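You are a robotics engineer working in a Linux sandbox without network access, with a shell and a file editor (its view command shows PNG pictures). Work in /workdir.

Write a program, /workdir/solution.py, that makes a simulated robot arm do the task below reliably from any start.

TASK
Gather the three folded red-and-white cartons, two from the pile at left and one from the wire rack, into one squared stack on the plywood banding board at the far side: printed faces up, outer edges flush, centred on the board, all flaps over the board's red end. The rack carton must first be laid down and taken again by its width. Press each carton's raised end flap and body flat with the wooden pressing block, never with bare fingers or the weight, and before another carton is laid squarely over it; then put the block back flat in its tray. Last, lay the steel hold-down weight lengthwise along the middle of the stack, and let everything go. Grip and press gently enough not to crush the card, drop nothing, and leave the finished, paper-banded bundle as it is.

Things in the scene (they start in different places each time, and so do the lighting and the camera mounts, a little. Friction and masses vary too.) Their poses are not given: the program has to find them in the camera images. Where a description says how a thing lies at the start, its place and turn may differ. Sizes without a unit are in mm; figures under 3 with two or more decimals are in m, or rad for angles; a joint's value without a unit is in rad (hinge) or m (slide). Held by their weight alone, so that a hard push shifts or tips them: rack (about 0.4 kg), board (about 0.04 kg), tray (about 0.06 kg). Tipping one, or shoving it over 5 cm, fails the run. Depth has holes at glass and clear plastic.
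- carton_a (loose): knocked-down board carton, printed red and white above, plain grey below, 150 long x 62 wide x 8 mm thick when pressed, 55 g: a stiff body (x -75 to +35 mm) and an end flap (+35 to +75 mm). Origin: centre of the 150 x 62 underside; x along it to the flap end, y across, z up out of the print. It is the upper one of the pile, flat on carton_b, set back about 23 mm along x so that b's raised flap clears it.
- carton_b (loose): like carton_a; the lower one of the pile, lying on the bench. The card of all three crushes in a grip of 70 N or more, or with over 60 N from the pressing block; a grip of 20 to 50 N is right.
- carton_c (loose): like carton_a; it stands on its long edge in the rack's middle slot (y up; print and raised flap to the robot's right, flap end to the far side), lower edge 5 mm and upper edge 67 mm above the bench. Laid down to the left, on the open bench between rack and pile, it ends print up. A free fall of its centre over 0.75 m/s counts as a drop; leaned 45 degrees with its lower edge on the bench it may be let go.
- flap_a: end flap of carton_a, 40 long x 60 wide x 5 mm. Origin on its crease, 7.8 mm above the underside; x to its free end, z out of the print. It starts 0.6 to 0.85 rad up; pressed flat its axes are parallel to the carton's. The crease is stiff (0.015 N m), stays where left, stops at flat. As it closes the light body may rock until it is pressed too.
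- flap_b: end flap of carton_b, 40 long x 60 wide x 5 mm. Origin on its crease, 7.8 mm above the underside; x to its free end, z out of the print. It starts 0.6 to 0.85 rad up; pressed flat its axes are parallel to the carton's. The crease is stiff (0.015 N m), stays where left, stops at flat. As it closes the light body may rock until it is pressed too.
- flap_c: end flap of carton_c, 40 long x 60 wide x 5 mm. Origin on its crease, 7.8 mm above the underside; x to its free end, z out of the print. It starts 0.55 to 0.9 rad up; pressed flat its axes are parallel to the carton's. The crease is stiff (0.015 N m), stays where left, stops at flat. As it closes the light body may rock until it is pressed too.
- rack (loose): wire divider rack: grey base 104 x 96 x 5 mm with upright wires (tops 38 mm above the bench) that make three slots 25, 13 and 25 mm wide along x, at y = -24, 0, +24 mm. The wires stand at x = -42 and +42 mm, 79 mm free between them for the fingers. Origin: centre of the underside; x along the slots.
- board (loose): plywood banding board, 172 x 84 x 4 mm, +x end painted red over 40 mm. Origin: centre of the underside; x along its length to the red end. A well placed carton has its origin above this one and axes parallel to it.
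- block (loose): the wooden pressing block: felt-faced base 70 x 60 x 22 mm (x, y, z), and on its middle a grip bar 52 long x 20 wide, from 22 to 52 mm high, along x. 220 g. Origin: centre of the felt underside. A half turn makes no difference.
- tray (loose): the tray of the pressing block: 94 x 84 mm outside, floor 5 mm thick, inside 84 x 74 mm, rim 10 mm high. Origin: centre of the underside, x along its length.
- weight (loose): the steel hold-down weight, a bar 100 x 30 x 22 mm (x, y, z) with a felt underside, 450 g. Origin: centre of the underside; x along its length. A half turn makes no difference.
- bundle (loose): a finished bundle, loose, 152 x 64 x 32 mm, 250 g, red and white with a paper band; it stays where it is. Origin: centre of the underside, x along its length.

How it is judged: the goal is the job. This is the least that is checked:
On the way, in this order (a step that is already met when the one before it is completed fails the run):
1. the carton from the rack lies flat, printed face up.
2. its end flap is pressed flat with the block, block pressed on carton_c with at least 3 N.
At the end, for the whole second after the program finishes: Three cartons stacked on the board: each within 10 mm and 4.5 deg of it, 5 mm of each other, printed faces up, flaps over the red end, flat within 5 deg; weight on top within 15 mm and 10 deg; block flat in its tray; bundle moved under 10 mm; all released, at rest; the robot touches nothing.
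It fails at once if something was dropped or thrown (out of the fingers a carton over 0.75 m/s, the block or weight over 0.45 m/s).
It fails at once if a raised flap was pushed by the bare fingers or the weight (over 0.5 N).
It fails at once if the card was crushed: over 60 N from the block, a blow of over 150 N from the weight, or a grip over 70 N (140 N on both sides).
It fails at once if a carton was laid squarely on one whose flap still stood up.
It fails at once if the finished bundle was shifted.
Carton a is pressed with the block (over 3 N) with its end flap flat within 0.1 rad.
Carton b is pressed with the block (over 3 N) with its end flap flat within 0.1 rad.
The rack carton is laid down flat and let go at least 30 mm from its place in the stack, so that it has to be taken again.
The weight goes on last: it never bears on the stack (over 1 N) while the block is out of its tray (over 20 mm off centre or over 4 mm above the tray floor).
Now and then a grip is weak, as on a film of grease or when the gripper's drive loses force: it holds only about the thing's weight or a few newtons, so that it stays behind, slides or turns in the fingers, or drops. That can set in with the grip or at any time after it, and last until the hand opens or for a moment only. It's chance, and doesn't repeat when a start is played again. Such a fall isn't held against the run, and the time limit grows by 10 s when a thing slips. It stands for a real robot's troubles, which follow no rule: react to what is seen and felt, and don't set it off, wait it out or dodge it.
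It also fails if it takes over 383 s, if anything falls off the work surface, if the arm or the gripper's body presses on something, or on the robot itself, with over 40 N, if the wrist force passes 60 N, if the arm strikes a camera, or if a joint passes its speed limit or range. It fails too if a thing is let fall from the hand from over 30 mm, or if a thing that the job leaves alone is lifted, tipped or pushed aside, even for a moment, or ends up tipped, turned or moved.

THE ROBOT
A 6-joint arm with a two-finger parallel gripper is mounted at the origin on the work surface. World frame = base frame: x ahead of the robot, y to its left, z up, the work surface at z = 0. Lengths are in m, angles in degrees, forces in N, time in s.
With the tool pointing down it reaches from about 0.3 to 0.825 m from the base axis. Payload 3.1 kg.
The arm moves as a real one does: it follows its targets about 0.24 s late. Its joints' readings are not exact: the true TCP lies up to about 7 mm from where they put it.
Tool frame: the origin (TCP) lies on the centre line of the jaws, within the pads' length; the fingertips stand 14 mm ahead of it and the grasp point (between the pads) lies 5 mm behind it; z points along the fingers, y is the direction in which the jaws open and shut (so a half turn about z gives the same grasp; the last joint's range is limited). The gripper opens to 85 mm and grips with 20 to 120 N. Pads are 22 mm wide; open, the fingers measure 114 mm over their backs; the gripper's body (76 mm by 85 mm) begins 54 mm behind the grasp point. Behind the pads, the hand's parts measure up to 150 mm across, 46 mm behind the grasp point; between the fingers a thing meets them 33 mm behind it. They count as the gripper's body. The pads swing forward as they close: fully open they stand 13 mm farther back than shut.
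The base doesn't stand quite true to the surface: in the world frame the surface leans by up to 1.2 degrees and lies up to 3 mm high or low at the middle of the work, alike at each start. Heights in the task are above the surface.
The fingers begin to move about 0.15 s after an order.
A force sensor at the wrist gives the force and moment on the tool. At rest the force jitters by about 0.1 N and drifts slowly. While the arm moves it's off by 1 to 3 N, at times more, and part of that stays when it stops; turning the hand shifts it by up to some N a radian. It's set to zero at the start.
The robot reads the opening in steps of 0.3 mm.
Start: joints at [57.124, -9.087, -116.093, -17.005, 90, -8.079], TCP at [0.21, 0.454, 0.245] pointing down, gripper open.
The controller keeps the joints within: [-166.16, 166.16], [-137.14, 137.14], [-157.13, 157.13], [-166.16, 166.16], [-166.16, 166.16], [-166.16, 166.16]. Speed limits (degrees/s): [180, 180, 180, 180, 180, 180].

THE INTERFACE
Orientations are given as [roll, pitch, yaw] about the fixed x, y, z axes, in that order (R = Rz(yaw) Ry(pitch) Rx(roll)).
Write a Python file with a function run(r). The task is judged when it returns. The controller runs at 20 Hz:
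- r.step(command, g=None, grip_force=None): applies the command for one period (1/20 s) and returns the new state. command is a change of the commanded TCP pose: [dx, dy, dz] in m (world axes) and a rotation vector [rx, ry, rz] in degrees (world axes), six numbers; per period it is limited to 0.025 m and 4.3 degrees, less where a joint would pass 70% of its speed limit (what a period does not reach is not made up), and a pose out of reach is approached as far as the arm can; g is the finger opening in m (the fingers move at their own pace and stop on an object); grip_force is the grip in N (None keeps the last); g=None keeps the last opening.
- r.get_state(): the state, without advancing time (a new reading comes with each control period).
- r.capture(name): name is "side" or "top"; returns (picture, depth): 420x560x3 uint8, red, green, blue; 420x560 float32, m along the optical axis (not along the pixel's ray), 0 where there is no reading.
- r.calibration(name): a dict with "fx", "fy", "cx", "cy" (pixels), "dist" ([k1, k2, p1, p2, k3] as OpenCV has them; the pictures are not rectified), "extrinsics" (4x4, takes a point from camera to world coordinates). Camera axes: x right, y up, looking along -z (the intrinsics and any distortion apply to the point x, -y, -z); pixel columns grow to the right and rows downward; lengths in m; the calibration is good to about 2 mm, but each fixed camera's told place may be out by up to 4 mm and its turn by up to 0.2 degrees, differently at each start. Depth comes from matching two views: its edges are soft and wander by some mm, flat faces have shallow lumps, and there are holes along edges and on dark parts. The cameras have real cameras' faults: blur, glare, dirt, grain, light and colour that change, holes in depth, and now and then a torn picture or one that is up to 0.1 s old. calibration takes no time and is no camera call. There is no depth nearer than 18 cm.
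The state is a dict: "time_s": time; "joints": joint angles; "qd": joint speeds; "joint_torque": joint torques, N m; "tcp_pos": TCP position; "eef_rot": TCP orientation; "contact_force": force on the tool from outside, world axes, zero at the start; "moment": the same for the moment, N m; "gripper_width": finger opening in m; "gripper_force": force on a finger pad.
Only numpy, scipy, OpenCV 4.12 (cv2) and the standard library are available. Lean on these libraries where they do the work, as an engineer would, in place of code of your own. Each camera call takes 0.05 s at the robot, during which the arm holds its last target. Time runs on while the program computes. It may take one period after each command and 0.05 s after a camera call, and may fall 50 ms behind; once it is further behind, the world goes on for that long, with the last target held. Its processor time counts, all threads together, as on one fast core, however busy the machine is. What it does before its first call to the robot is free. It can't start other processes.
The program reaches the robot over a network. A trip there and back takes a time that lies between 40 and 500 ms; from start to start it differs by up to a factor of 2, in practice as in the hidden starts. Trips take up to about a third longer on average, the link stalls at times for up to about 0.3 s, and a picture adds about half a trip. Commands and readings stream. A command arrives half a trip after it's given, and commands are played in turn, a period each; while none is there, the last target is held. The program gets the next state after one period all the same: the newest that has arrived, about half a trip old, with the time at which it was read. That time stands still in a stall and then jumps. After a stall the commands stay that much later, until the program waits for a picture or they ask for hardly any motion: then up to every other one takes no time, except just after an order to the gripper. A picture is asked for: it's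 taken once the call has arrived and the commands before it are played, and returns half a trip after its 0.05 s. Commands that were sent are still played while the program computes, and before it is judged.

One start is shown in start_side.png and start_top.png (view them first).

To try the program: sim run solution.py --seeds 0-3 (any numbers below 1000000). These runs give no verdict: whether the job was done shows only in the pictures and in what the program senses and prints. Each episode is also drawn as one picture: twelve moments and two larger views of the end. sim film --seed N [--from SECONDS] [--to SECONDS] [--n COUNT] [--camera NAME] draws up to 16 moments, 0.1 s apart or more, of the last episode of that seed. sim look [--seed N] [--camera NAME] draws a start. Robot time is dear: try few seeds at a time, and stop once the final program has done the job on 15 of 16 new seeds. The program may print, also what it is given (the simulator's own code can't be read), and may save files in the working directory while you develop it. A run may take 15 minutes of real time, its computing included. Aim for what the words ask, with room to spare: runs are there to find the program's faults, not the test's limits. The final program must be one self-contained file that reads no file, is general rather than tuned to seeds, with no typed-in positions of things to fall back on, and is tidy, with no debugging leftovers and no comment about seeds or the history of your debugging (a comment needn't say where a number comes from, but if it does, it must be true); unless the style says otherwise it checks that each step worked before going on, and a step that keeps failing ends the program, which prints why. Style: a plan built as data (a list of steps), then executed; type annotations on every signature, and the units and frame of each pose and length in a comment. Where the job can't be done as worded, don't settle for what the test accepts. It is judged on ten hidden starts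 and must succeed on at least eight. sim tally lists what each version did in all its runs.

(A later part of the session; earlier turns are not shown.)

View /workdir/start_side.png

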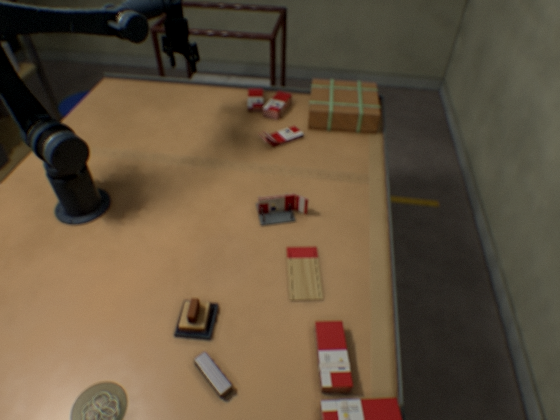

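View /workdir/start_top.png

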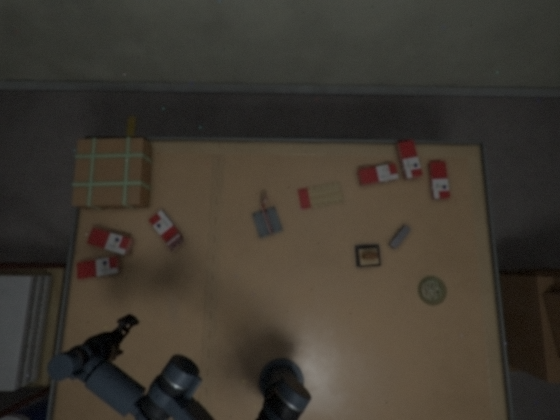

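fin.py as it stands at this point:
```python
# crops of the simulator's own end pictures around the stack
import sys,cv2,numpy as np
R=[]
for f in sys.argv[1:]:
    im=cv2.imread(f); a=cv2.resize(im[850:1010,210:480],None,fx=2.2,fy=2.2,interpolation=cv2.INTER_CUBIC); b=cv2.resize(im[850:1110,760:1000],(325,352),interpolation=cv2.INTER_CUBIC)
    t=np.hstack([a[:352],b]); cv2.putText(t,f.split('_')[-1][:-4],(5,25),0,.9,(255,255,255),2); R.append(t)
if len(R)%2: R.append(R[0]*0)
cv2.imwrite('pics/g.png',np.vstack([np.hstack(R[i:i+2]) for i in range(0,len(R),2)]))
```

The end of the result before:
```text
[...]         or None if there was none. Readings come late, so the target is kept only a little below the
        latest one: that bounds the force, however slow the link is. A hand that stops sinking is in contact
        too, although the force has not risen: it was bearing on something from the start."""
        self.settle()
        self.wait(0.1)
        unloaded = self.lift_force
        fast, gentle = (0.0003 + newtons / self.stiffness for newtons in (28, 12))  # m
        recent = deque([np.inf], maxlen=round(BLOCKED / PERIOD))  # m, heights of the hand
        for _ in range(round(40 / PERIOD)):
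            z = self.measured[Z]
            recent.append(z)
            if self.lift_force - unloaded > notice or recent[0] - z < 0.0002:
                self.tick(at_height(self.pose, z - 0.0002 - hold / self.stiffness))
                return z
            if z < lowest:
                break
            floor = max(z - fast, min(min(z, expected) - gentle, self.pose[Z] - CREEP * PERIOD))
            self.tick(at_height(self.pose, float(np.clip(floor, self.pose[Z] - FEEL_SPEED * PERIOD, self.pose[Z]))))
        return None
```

```bash
cd /workdir && python3 mk.py; cp d/run_43043.pkl old202.pkl; rm -f d/run_*; sim run dbg.py --seeds 202 > o7.txt; cut -c1-200 o7.txt; cat > t5.py <<'E'
import pickle,glob,numpy as np
for fn in glob.glob('d/run_*.pkl')+['old202.pkl']:
    G=pickle.load(open(fn,'rb')); L=G['log']; z=np.array([l[1]['tcp_pos'][2] for l in L]); xy=np.array([l[0][:2] for l in L]); out=[]
    for e,_ in G['feels']:
        s=e-1
        while s>0 and np.allclose(xy[s-1],xy[e-1]) and L[s-1][0][2]>=L[s][0][2]-1e-9 and e-s<900 or e-s<3: s-=1
        out.append(max(k for i in range(s,e) for k in range(1,i-s+2) if z[i-k+1]-z[i]<.0002 and k<900)/20)
    print(fn,out)
E
python3 t5.py
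```

```text
seed 202: ran (240.34 s, 7.53 s of it while the program computed)
  peaks (forces smoothed over 0.04 s; joint_speed as a share of its limit): {'wrist_N': 25.35, 'joint_speed': 0.46}
  printed:
      bias [0. 0.] plane [-11.6  -9.8  12.2]
      18 feel 6.3s dz=-8.4 None
      bias [0. 0.] plane [-11.6  -9.8  10.8]
      25 feel 3.9s dz=-4.5 None
      bias [0. 0.] plane [-11.5  -9.9  10.8]
      32 feel 3.7s dz=-3.7 None
      bias [0. 0.] plane [-12.9 -10.6  11.6]
       33 s  done: feel the height of the bench
      48 feel 4.5s dz=1.0 carton_a
      55 carton_a [616.6  72.    4.    0.    0.   88.8] d=[ 2.1  0.4 -0.7] flap 0.77 mis 0.8
      bias [-1.7 -0.2] plane [-12.9 -10.6  11.6]
      55 board [616.3  71.1   0.    0.    0.   90.7] d=[ 1.9 -0.5  1.2] flap 0.00 mis 1.8
       55 s  done: put the pile's upper carton on the board
      55 carton_b [608.3 281.    0.    0.    0.  -91.7] d=[-3.3  2.2 -2.8] flap 0.52 mis 1.1
       55 s  done: leave the pile's lower carton lying clear
      55 carton_c [567.8 -93.3  36.   90.    0.    6.3] d=[-0.1 -0.3  0.1] flap 0.77 mis 5.2
      70 feel 4.7s dz=-0.2 carton_c
      77 carton_c [459.9  82.5   0.    0.    0.    0.5] d=[-0.1 -7.5 -0.5] flap 0.72 mis 0.8
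       77 s  done: lay the rack carton down
      77 block [ 417.1 -231.6    5.     0.     0.   -86.4] d=[-0.  0.  0.] flap 0.00 mis 1.4
      77 carton_a [616.5  71.9   4.    0.    0.   88.8] d=[-0.1 -0.   0.1] flap 0.78 mis 0.9
      77 carton_b [608.3 280.9   0.    0.    0.  -91.6] d=[ 0.1 -0.   0.1] flap 0.51 mis 1.0
      77 tray [ 421.1 -231.     0.     0.     0.   -88.4] d=[ 0.1 -0.1  0.1] flap 0.00 mis 2.6
       84 s  mishap: block slipped out of the fingers
      89 block [ 412.  -230.5    3.     1.     2.2   94.6] d=[  -5.1    1.1 -179. ] flap 0.00 mis 0.6
      89 carton_a [616.5  72.    4.    0.    0.   88.9] d=[-0.   0.1  0. ] flap 0.78 mis 1.0
      89 carton_b [608.3 280.9   0.    0.    0.  -91.7] d=[-0.   0.  -0.1] flap 0.50 mis 0.9
      89 carton_c [459.9  82.6   0.    0.    0.    0.6] d=[-0.1  0.1  0. ] flap 0.72 mis 0.9
      89 tray [ 420.2 -230.8    0.     0.     0.   -88.2] d=[-0.9  0.3  0.2] flap 0.00 mis 2.6
      109 feel 8.7s dz=-3.2 block
    the block has shifted in the fingers: taking it afresh
      120 feel 5.5s dz=0.5 block
      126 feel 2.8s dz=-0.1 block
      134 feel 5.0s dz=0.4 block
      140 feel 2.5s dz=-0.0 block
      151 feel 8.0s dz=0.9 block
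      158 feel 3.3s dz=-0.3 block
      169 feel 7.7s dz=0.7 block
      176 block [ 421.  -232.4    5.     0.     0.    92.9] d=[ 0.8 -1.7  1.1] flap 0.00 mis 1.5
      176 carton_a [617.1  70.1   4.    0.    0.   89.1] d=[ 0.6 -1.8  0.2] flap 0.04 mis 0.8
      176 carton_b [606.7 280.3   0.    0.    0.  -92.2] d=[-1.7 -0.7 -0.6] flap 0.02 mis 0.7
      176 carton_c [459.8  82.5   0.    0.    0.    0.5] d=[-0.  -0.1 -0.1] flap 0.04 mis 0.5
      176 s  done: press the three cartons flat
      176 tray [ 415.3 -229.7    0.     0.     0.   -85.6] d=[-4.8  1.1  2.6] flap 0.00 mis 2.6
      176 s  done: put the block back in its tray
      176 board [616.9  69.7   0.    0.    0.   90.8] d=[ 0.6 -1.4  0.1] flap 0.00 mis 0.5
      176 s  done: square the bottom carton on the board
      191 feel 4.9s dz=0.8 carton_b
      197 carton_b [617.4  69.1  12.    0.    0.   88.7] d=[ 0.3 -1.1 -0.3] flap 0.03 mis 0.7
      bias [-1.9  0.2] plane [-12.9 -10.6  11.6]
      197 s  done: stack the pile's lower carton
      197 carton_c [459.8  82.6   0.    0.    0.    0.4] d=[-0.1  0.1 -0.1] flap 0.04 mis 0.6
      209 feel 4.6s dz=0.4 carton_c
      216 carton_c [617.4  69.6  20.    0.    0.   88.9] d=[0.2 0.  0. ] flap 0.03 mis 0.8
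      bias [-1.9  0.1] plane [-12.9 -10.6  11.6]
      216 s  done: stack the rack carton
      216 weight [ 658.1 -264.6    0.     0.     0.    88.6] d=[ 0.1 -0.  -0. ] flap 0.00 mis 1.4
      233 feel 6.3s dz=0.9 weight
      239 weight [618.2  68.3  28.    0.    0.   88.4] d=[ 0.8 -1.3 -0.5] flap 0.00 mis 1.3
      239 s  done: lay the weight on the stack
      239 carton_c [617.3  69.1  20.    0.    0.   89.3] d=[-0.2 -0.5  0.4] flap -0.00 mis 0.4
      239 tray [ 415.4 -229.7    0.     0.     0.   -85.7] d=[ 0.1 -0.  -0. ] flap 0.00 mis 2.5
      239 block [ 421.  -232.9    5.     0.     0.    92.6] d=[ 0.  -0.5 -0.3] flap 0.00 mis 1.2
      239 s  done: check the finished work
    peakF [21, 18, 25, 9, 6, 8, 9, 9, 9, 9, 10, 10, 8, 9, 9, 8] grip 39
    d/run_43043.pkl
seed 202 drawn, picture: /workdir/pics/film_55_202.png
1 run
d/run_43043.pkl [0.35, 0.9, 0.7, 0.55, 0.45, 1.05, 5.5, 0.85, 0.45, 0.6, 0.85, 0.75, 1.15, 0.6, 0.5, 0.55]
old202.pkl [0.4, 0.85, 0.8, 0.9, 0.45, 0.85, 0.45, 2.1, 5.3, 38.9]
```

```bash
cd /workdir && md5sum solution.py && sim run solution.py --seeds 300-307 > h1.txt; grep -v "done: [^c]" h1.txt | grep -v "printed\|drawn"| cut -c1-170; sim tally | tail -1; python3 fin.py $(grep -o "/workdir/pics/film.*png" h1.txt)
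```

View /workdir/pics/g.png

```text
9291d8a8ecaad584d8b3129ff8220bdb  solution.py
seed 300: ran (234.95 s, 6.92 s of it while the program computed)
  peaks (forces smoothed over 0.04 s; joint_speed as a share of its limit): {'wrist_N': 22.53, 'joint_speed': 0.46}
      183 s  mishap: carton_c slipped out of the fingers
      233 s  done: check the finished work
seed 301: ran (233.21 s, 5.17 s of it while the program computed)
  peaks (forces smoothed over 0.04 s; joint_speed as a share of its limit): {'wrist_N': 27.3, 'joint_speed': 0.46}
      202 s  mishap: weight slipped out of the fingers
      231 s  done: check the finished work
seed 302: ran (211.98 s, 4.48 s of it while the program computed)
  peaks (forces smoothed over 0.04 s; joint_speed as a share of its limit): {'wrist_N': 28.86, 'joint_speed': 0.42}
      210 s  done: check the finished work
seed 303: ran (268.39 s, 4.93 s of it while the program computed)
  peaks (forces smoothed over 0.04 s; joint_speed as a share of its limit): {'wrist_N': 29.72, 'joint_speed': 0.42}
      267 s  done: check the finished work
seed 304: ran (261.84 s, 4.94 s of it while the program computed)
  peaks (forces smoothed over 0.04 s; joint_speed as a share of its limit): {'wrist_N': 28.55, 'joint_speed': 0.43}
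      260 s  done: check the finished work
seed 305: ran (290.53 s, 5.76 s of it while the program computed)
  peaks (forces smoothed over 0.04 s; joint_speed as a share of its limit): {'wrist_N': 26.41, 'joint_speed': 0.43}
      168 s  mishap: carton_a slipped out of the fingers
      289 s  done: check the finished work
seed 306: ran (289.12 s, 6.52 s of it while the program computed)
  peaks (forces smoothed over 0.04 s; joint_speed as a share of its limit): {'wrist_N': 29.12, 'joint_speed': 0.45}
      170 s  mishap: carton_a slipped out of the fingers
      208 s  mishap: carton_b slipped out of the fingers
      287 s  done: check the finished work
seed 307: ran (226.51 s, 6.61 s of it while the program computed)
  peaks (forces smoothed over 0.04 s; joint_speed as a share of its limit): {'wrist_N': 29.05, 'joint_speed': 0.35}
      225 s  done: check the finished work
8 run
version 17, solution.py as it stands: 8 runs, on seeds 300-307; peak wrist force 30 N, highest fall 4 mm, largest shift of a thing to be left alone 0 mm
```

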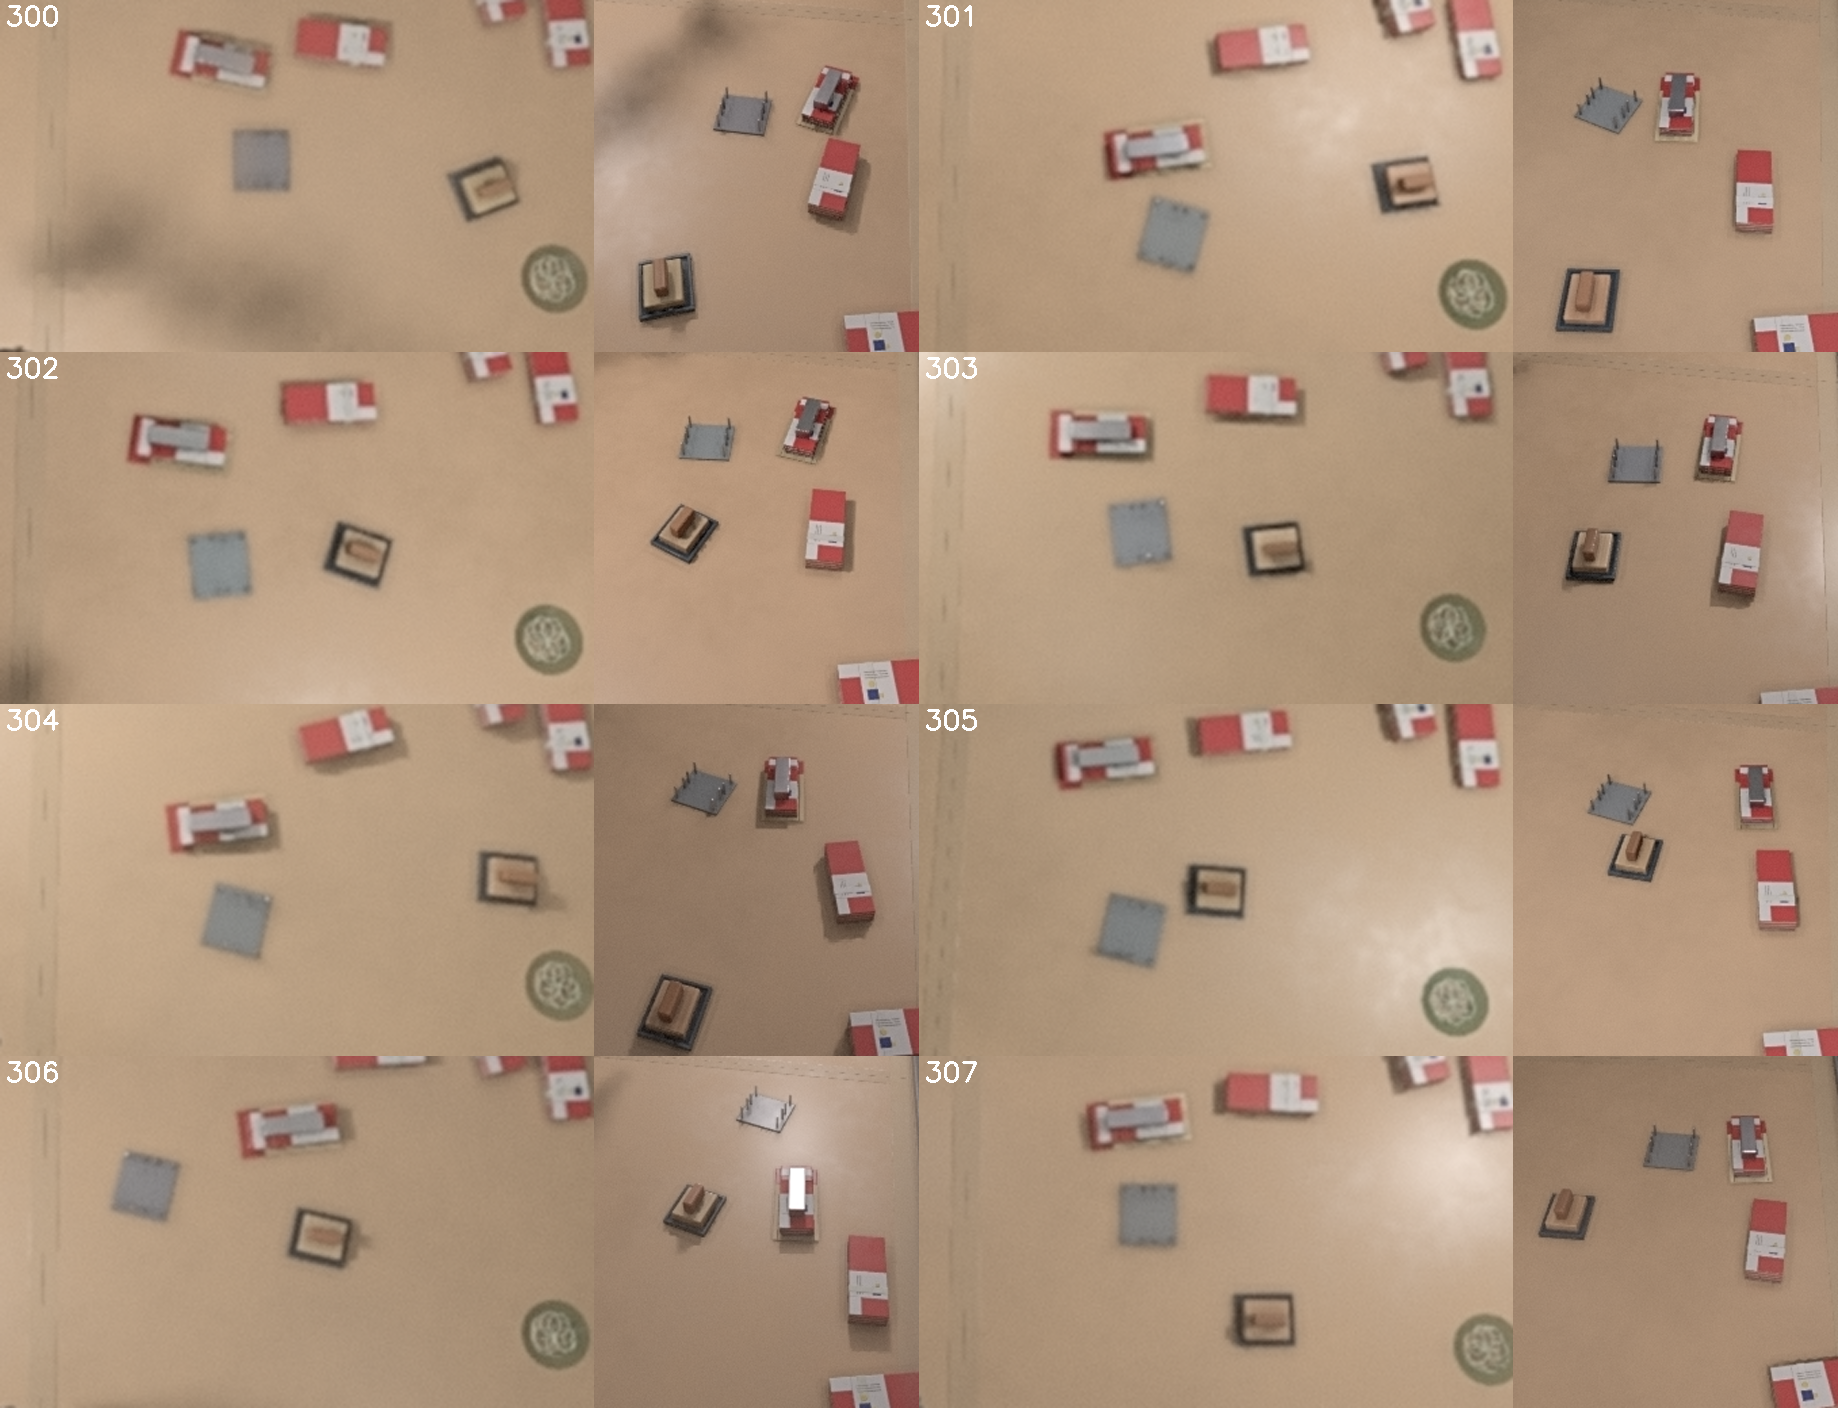

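```bash
cd /workdir && sim run solution.py --seeds 308-315 > h2.txt; grep -v "done: [^c]" h2.txt | grep -v "printed\|drawn"| cut -c1-170; sim tally | tail -1; python3 fin.py $(grep -o "/workdir/pics/film.*png" h2.txt); md5sum solution.py
```

View /workdir/pics/g.png

```text
seed 308: ran (202.15 s, 5.22 s of it while the program computed)
  peaks (forces smoothed over 0.04 s; joint_speed as a share of its limit): {'wrist_N': 23.03, 'joint_speed': 0.47}
      200 s  done: check the finished work
seed 309: ran (280.67 s, 6.05 s of it while the program computed)
  peaks (forces smoothed over 0.04 s; joint_speed as a share of its limit): {'wrist_N': 30.46, 'joint_speed': 0.42}
       40 s  mishap: bad grip on carton_a: 61 mm, 13 N
      245 s  mishap: bad grip on weight: 29 mm, 30 N
      279 s  done: check the finished work
seed 310: ran (221.86 s, 4.72 s of it while the program computed)
  peaks (forces smoothed over 0.04 s; joint_speed as a share of its limit): {'wrist_N': 28.77, 'joint_speed': 0.44}
      220 s  done: check the finished work
seed 311: ran (246.19 s, 6.24 s of it while the program computed)
  peaks (forces smoothed over 0.04 s; joint_speed as a share of its limit): {'wrist_N': 29.83, 'joint_speed': 0.46}
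       67 s  mishap: carton_c slipped out of the fingers
      244 s  done: check the finished work
seed 312: ran (247.02 s, 7.23 s of it while the program computed)
  peaks (forces smoothed over 0.04 s; joint_speed as a share of its limit): {'wrist_N': 20.84, 'joint_speed': 0.44}
      176 s  mishap: carton_b slipped out of the fingers
      245 s  done: check the finished work
seed 313: ran (255.81 s, 8.07 s of it while the program computed)
  peaks (forces smoothed over 0.04 s; joint_speed as a share of its limit): {'wrist_N': 25.78, 'joint_speed': 0.46}
      164 s  mishap: carton_a slipped out of the fingers
      254 s  done: check the finished work
seed 314: ran (213.37 s, 4.67 s of it while the program computed)
  peaks (forces smoothed over 0.04 s; joint_speed as a share of its limit): {'wrist_N': 30.35, 'joint_speed': 0.46}
      212 s  done: check the finished work
seed 315: ran (219.37 s, 6.51 s of it while the program computed)
  peaks (forces smoothed over 0.04 s; joint_speed as a share of its limit): {'wrist_N': 21.29, 'joint_speed': 0.39}
      173 s  mishap: carton_c slipped out of the fingers
      218 s  done: check the finished work
8 run
version 17, solution.py as it stands: 16 runs, on seeds 300-315; peak wrist force 30 N, highest fall 4 mm, largest shift of a thing to be left alone 1 mm
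9291d8a8ecaad584d8b3129ff8220bdb  solution.py
```

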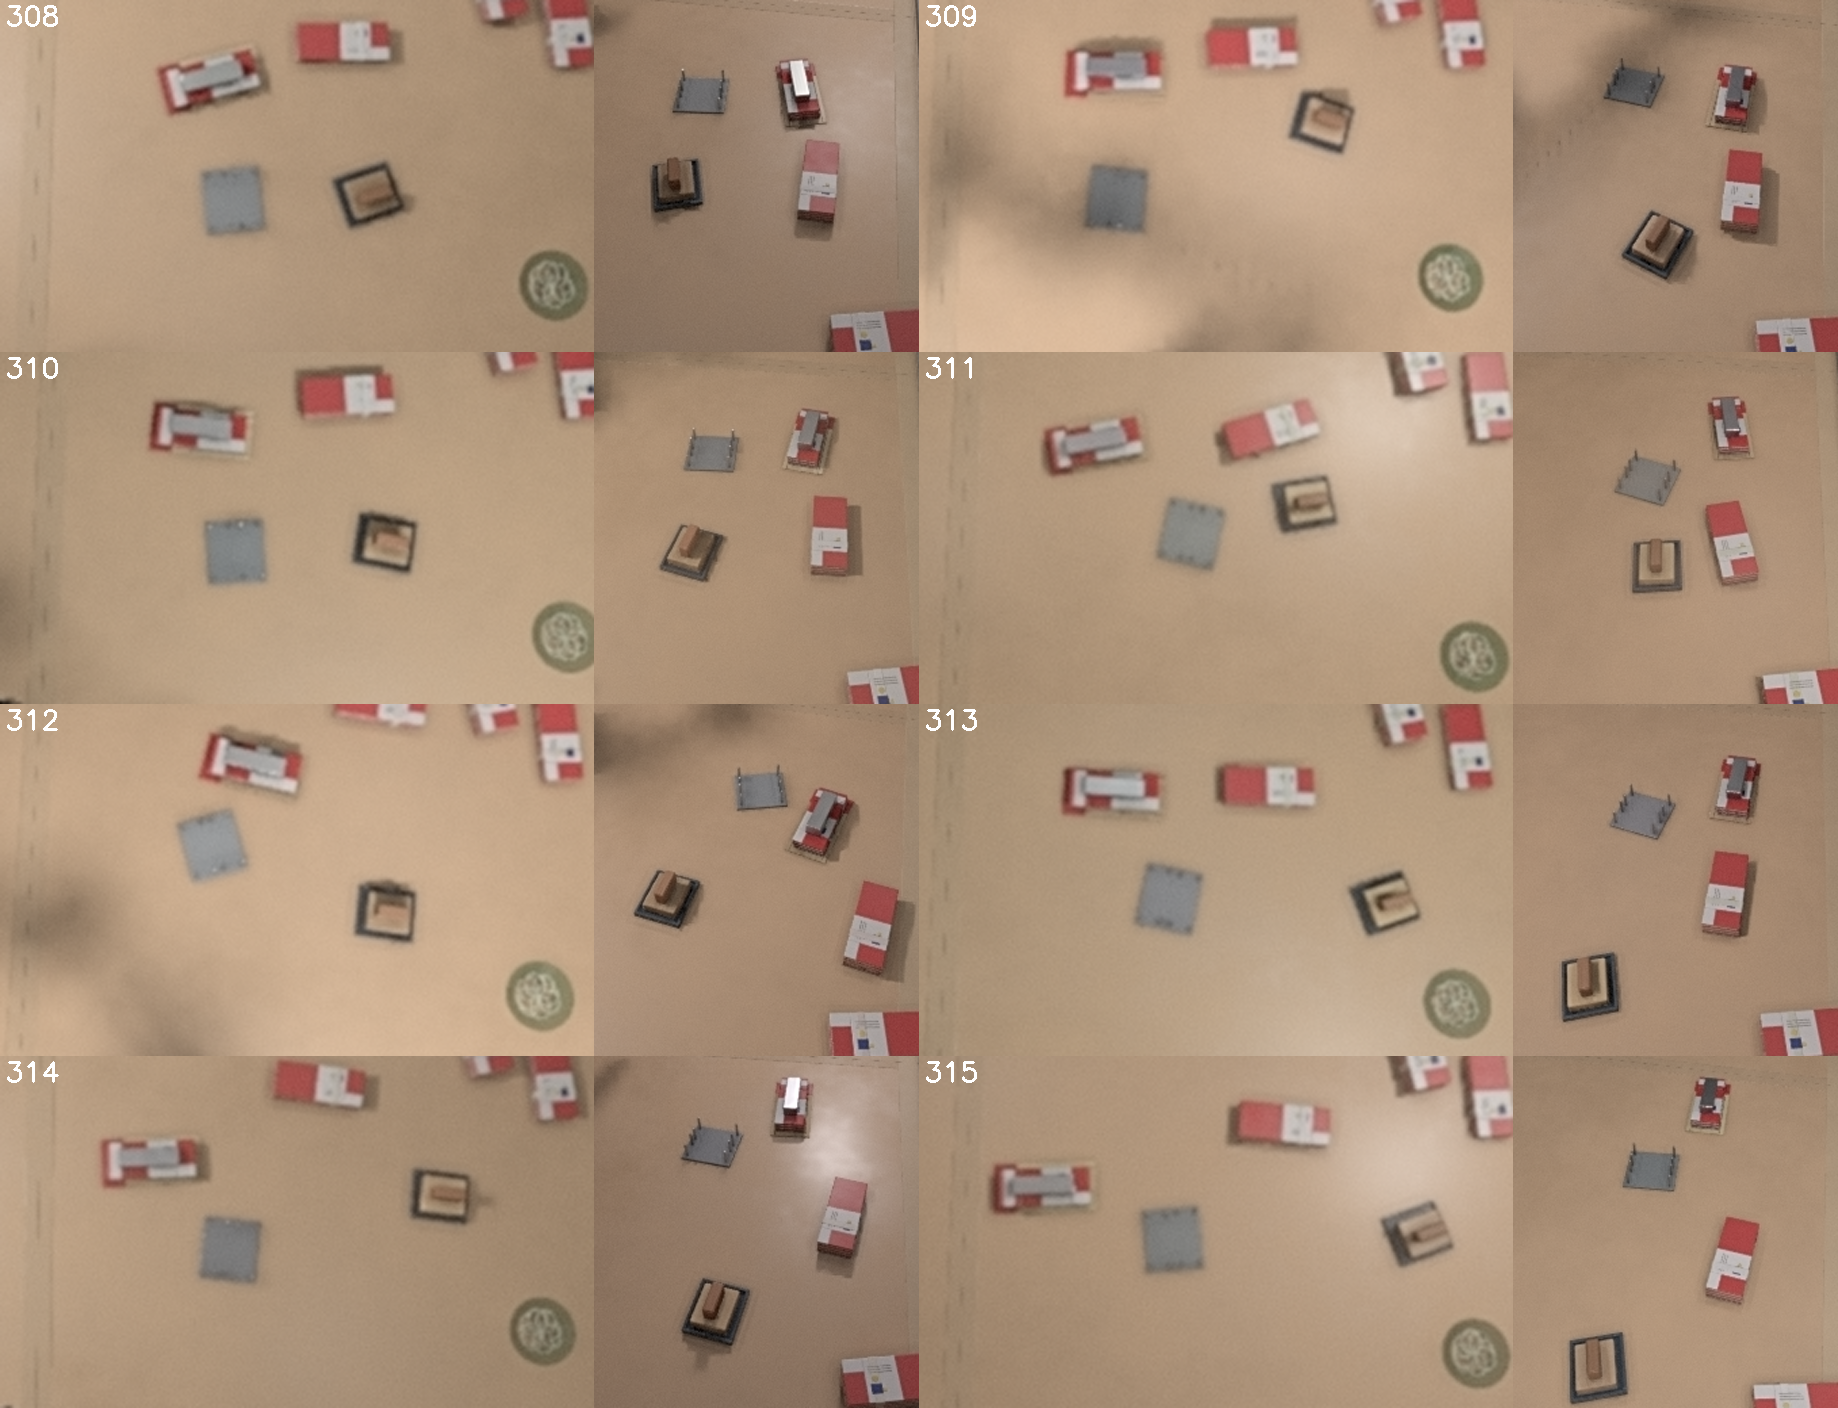

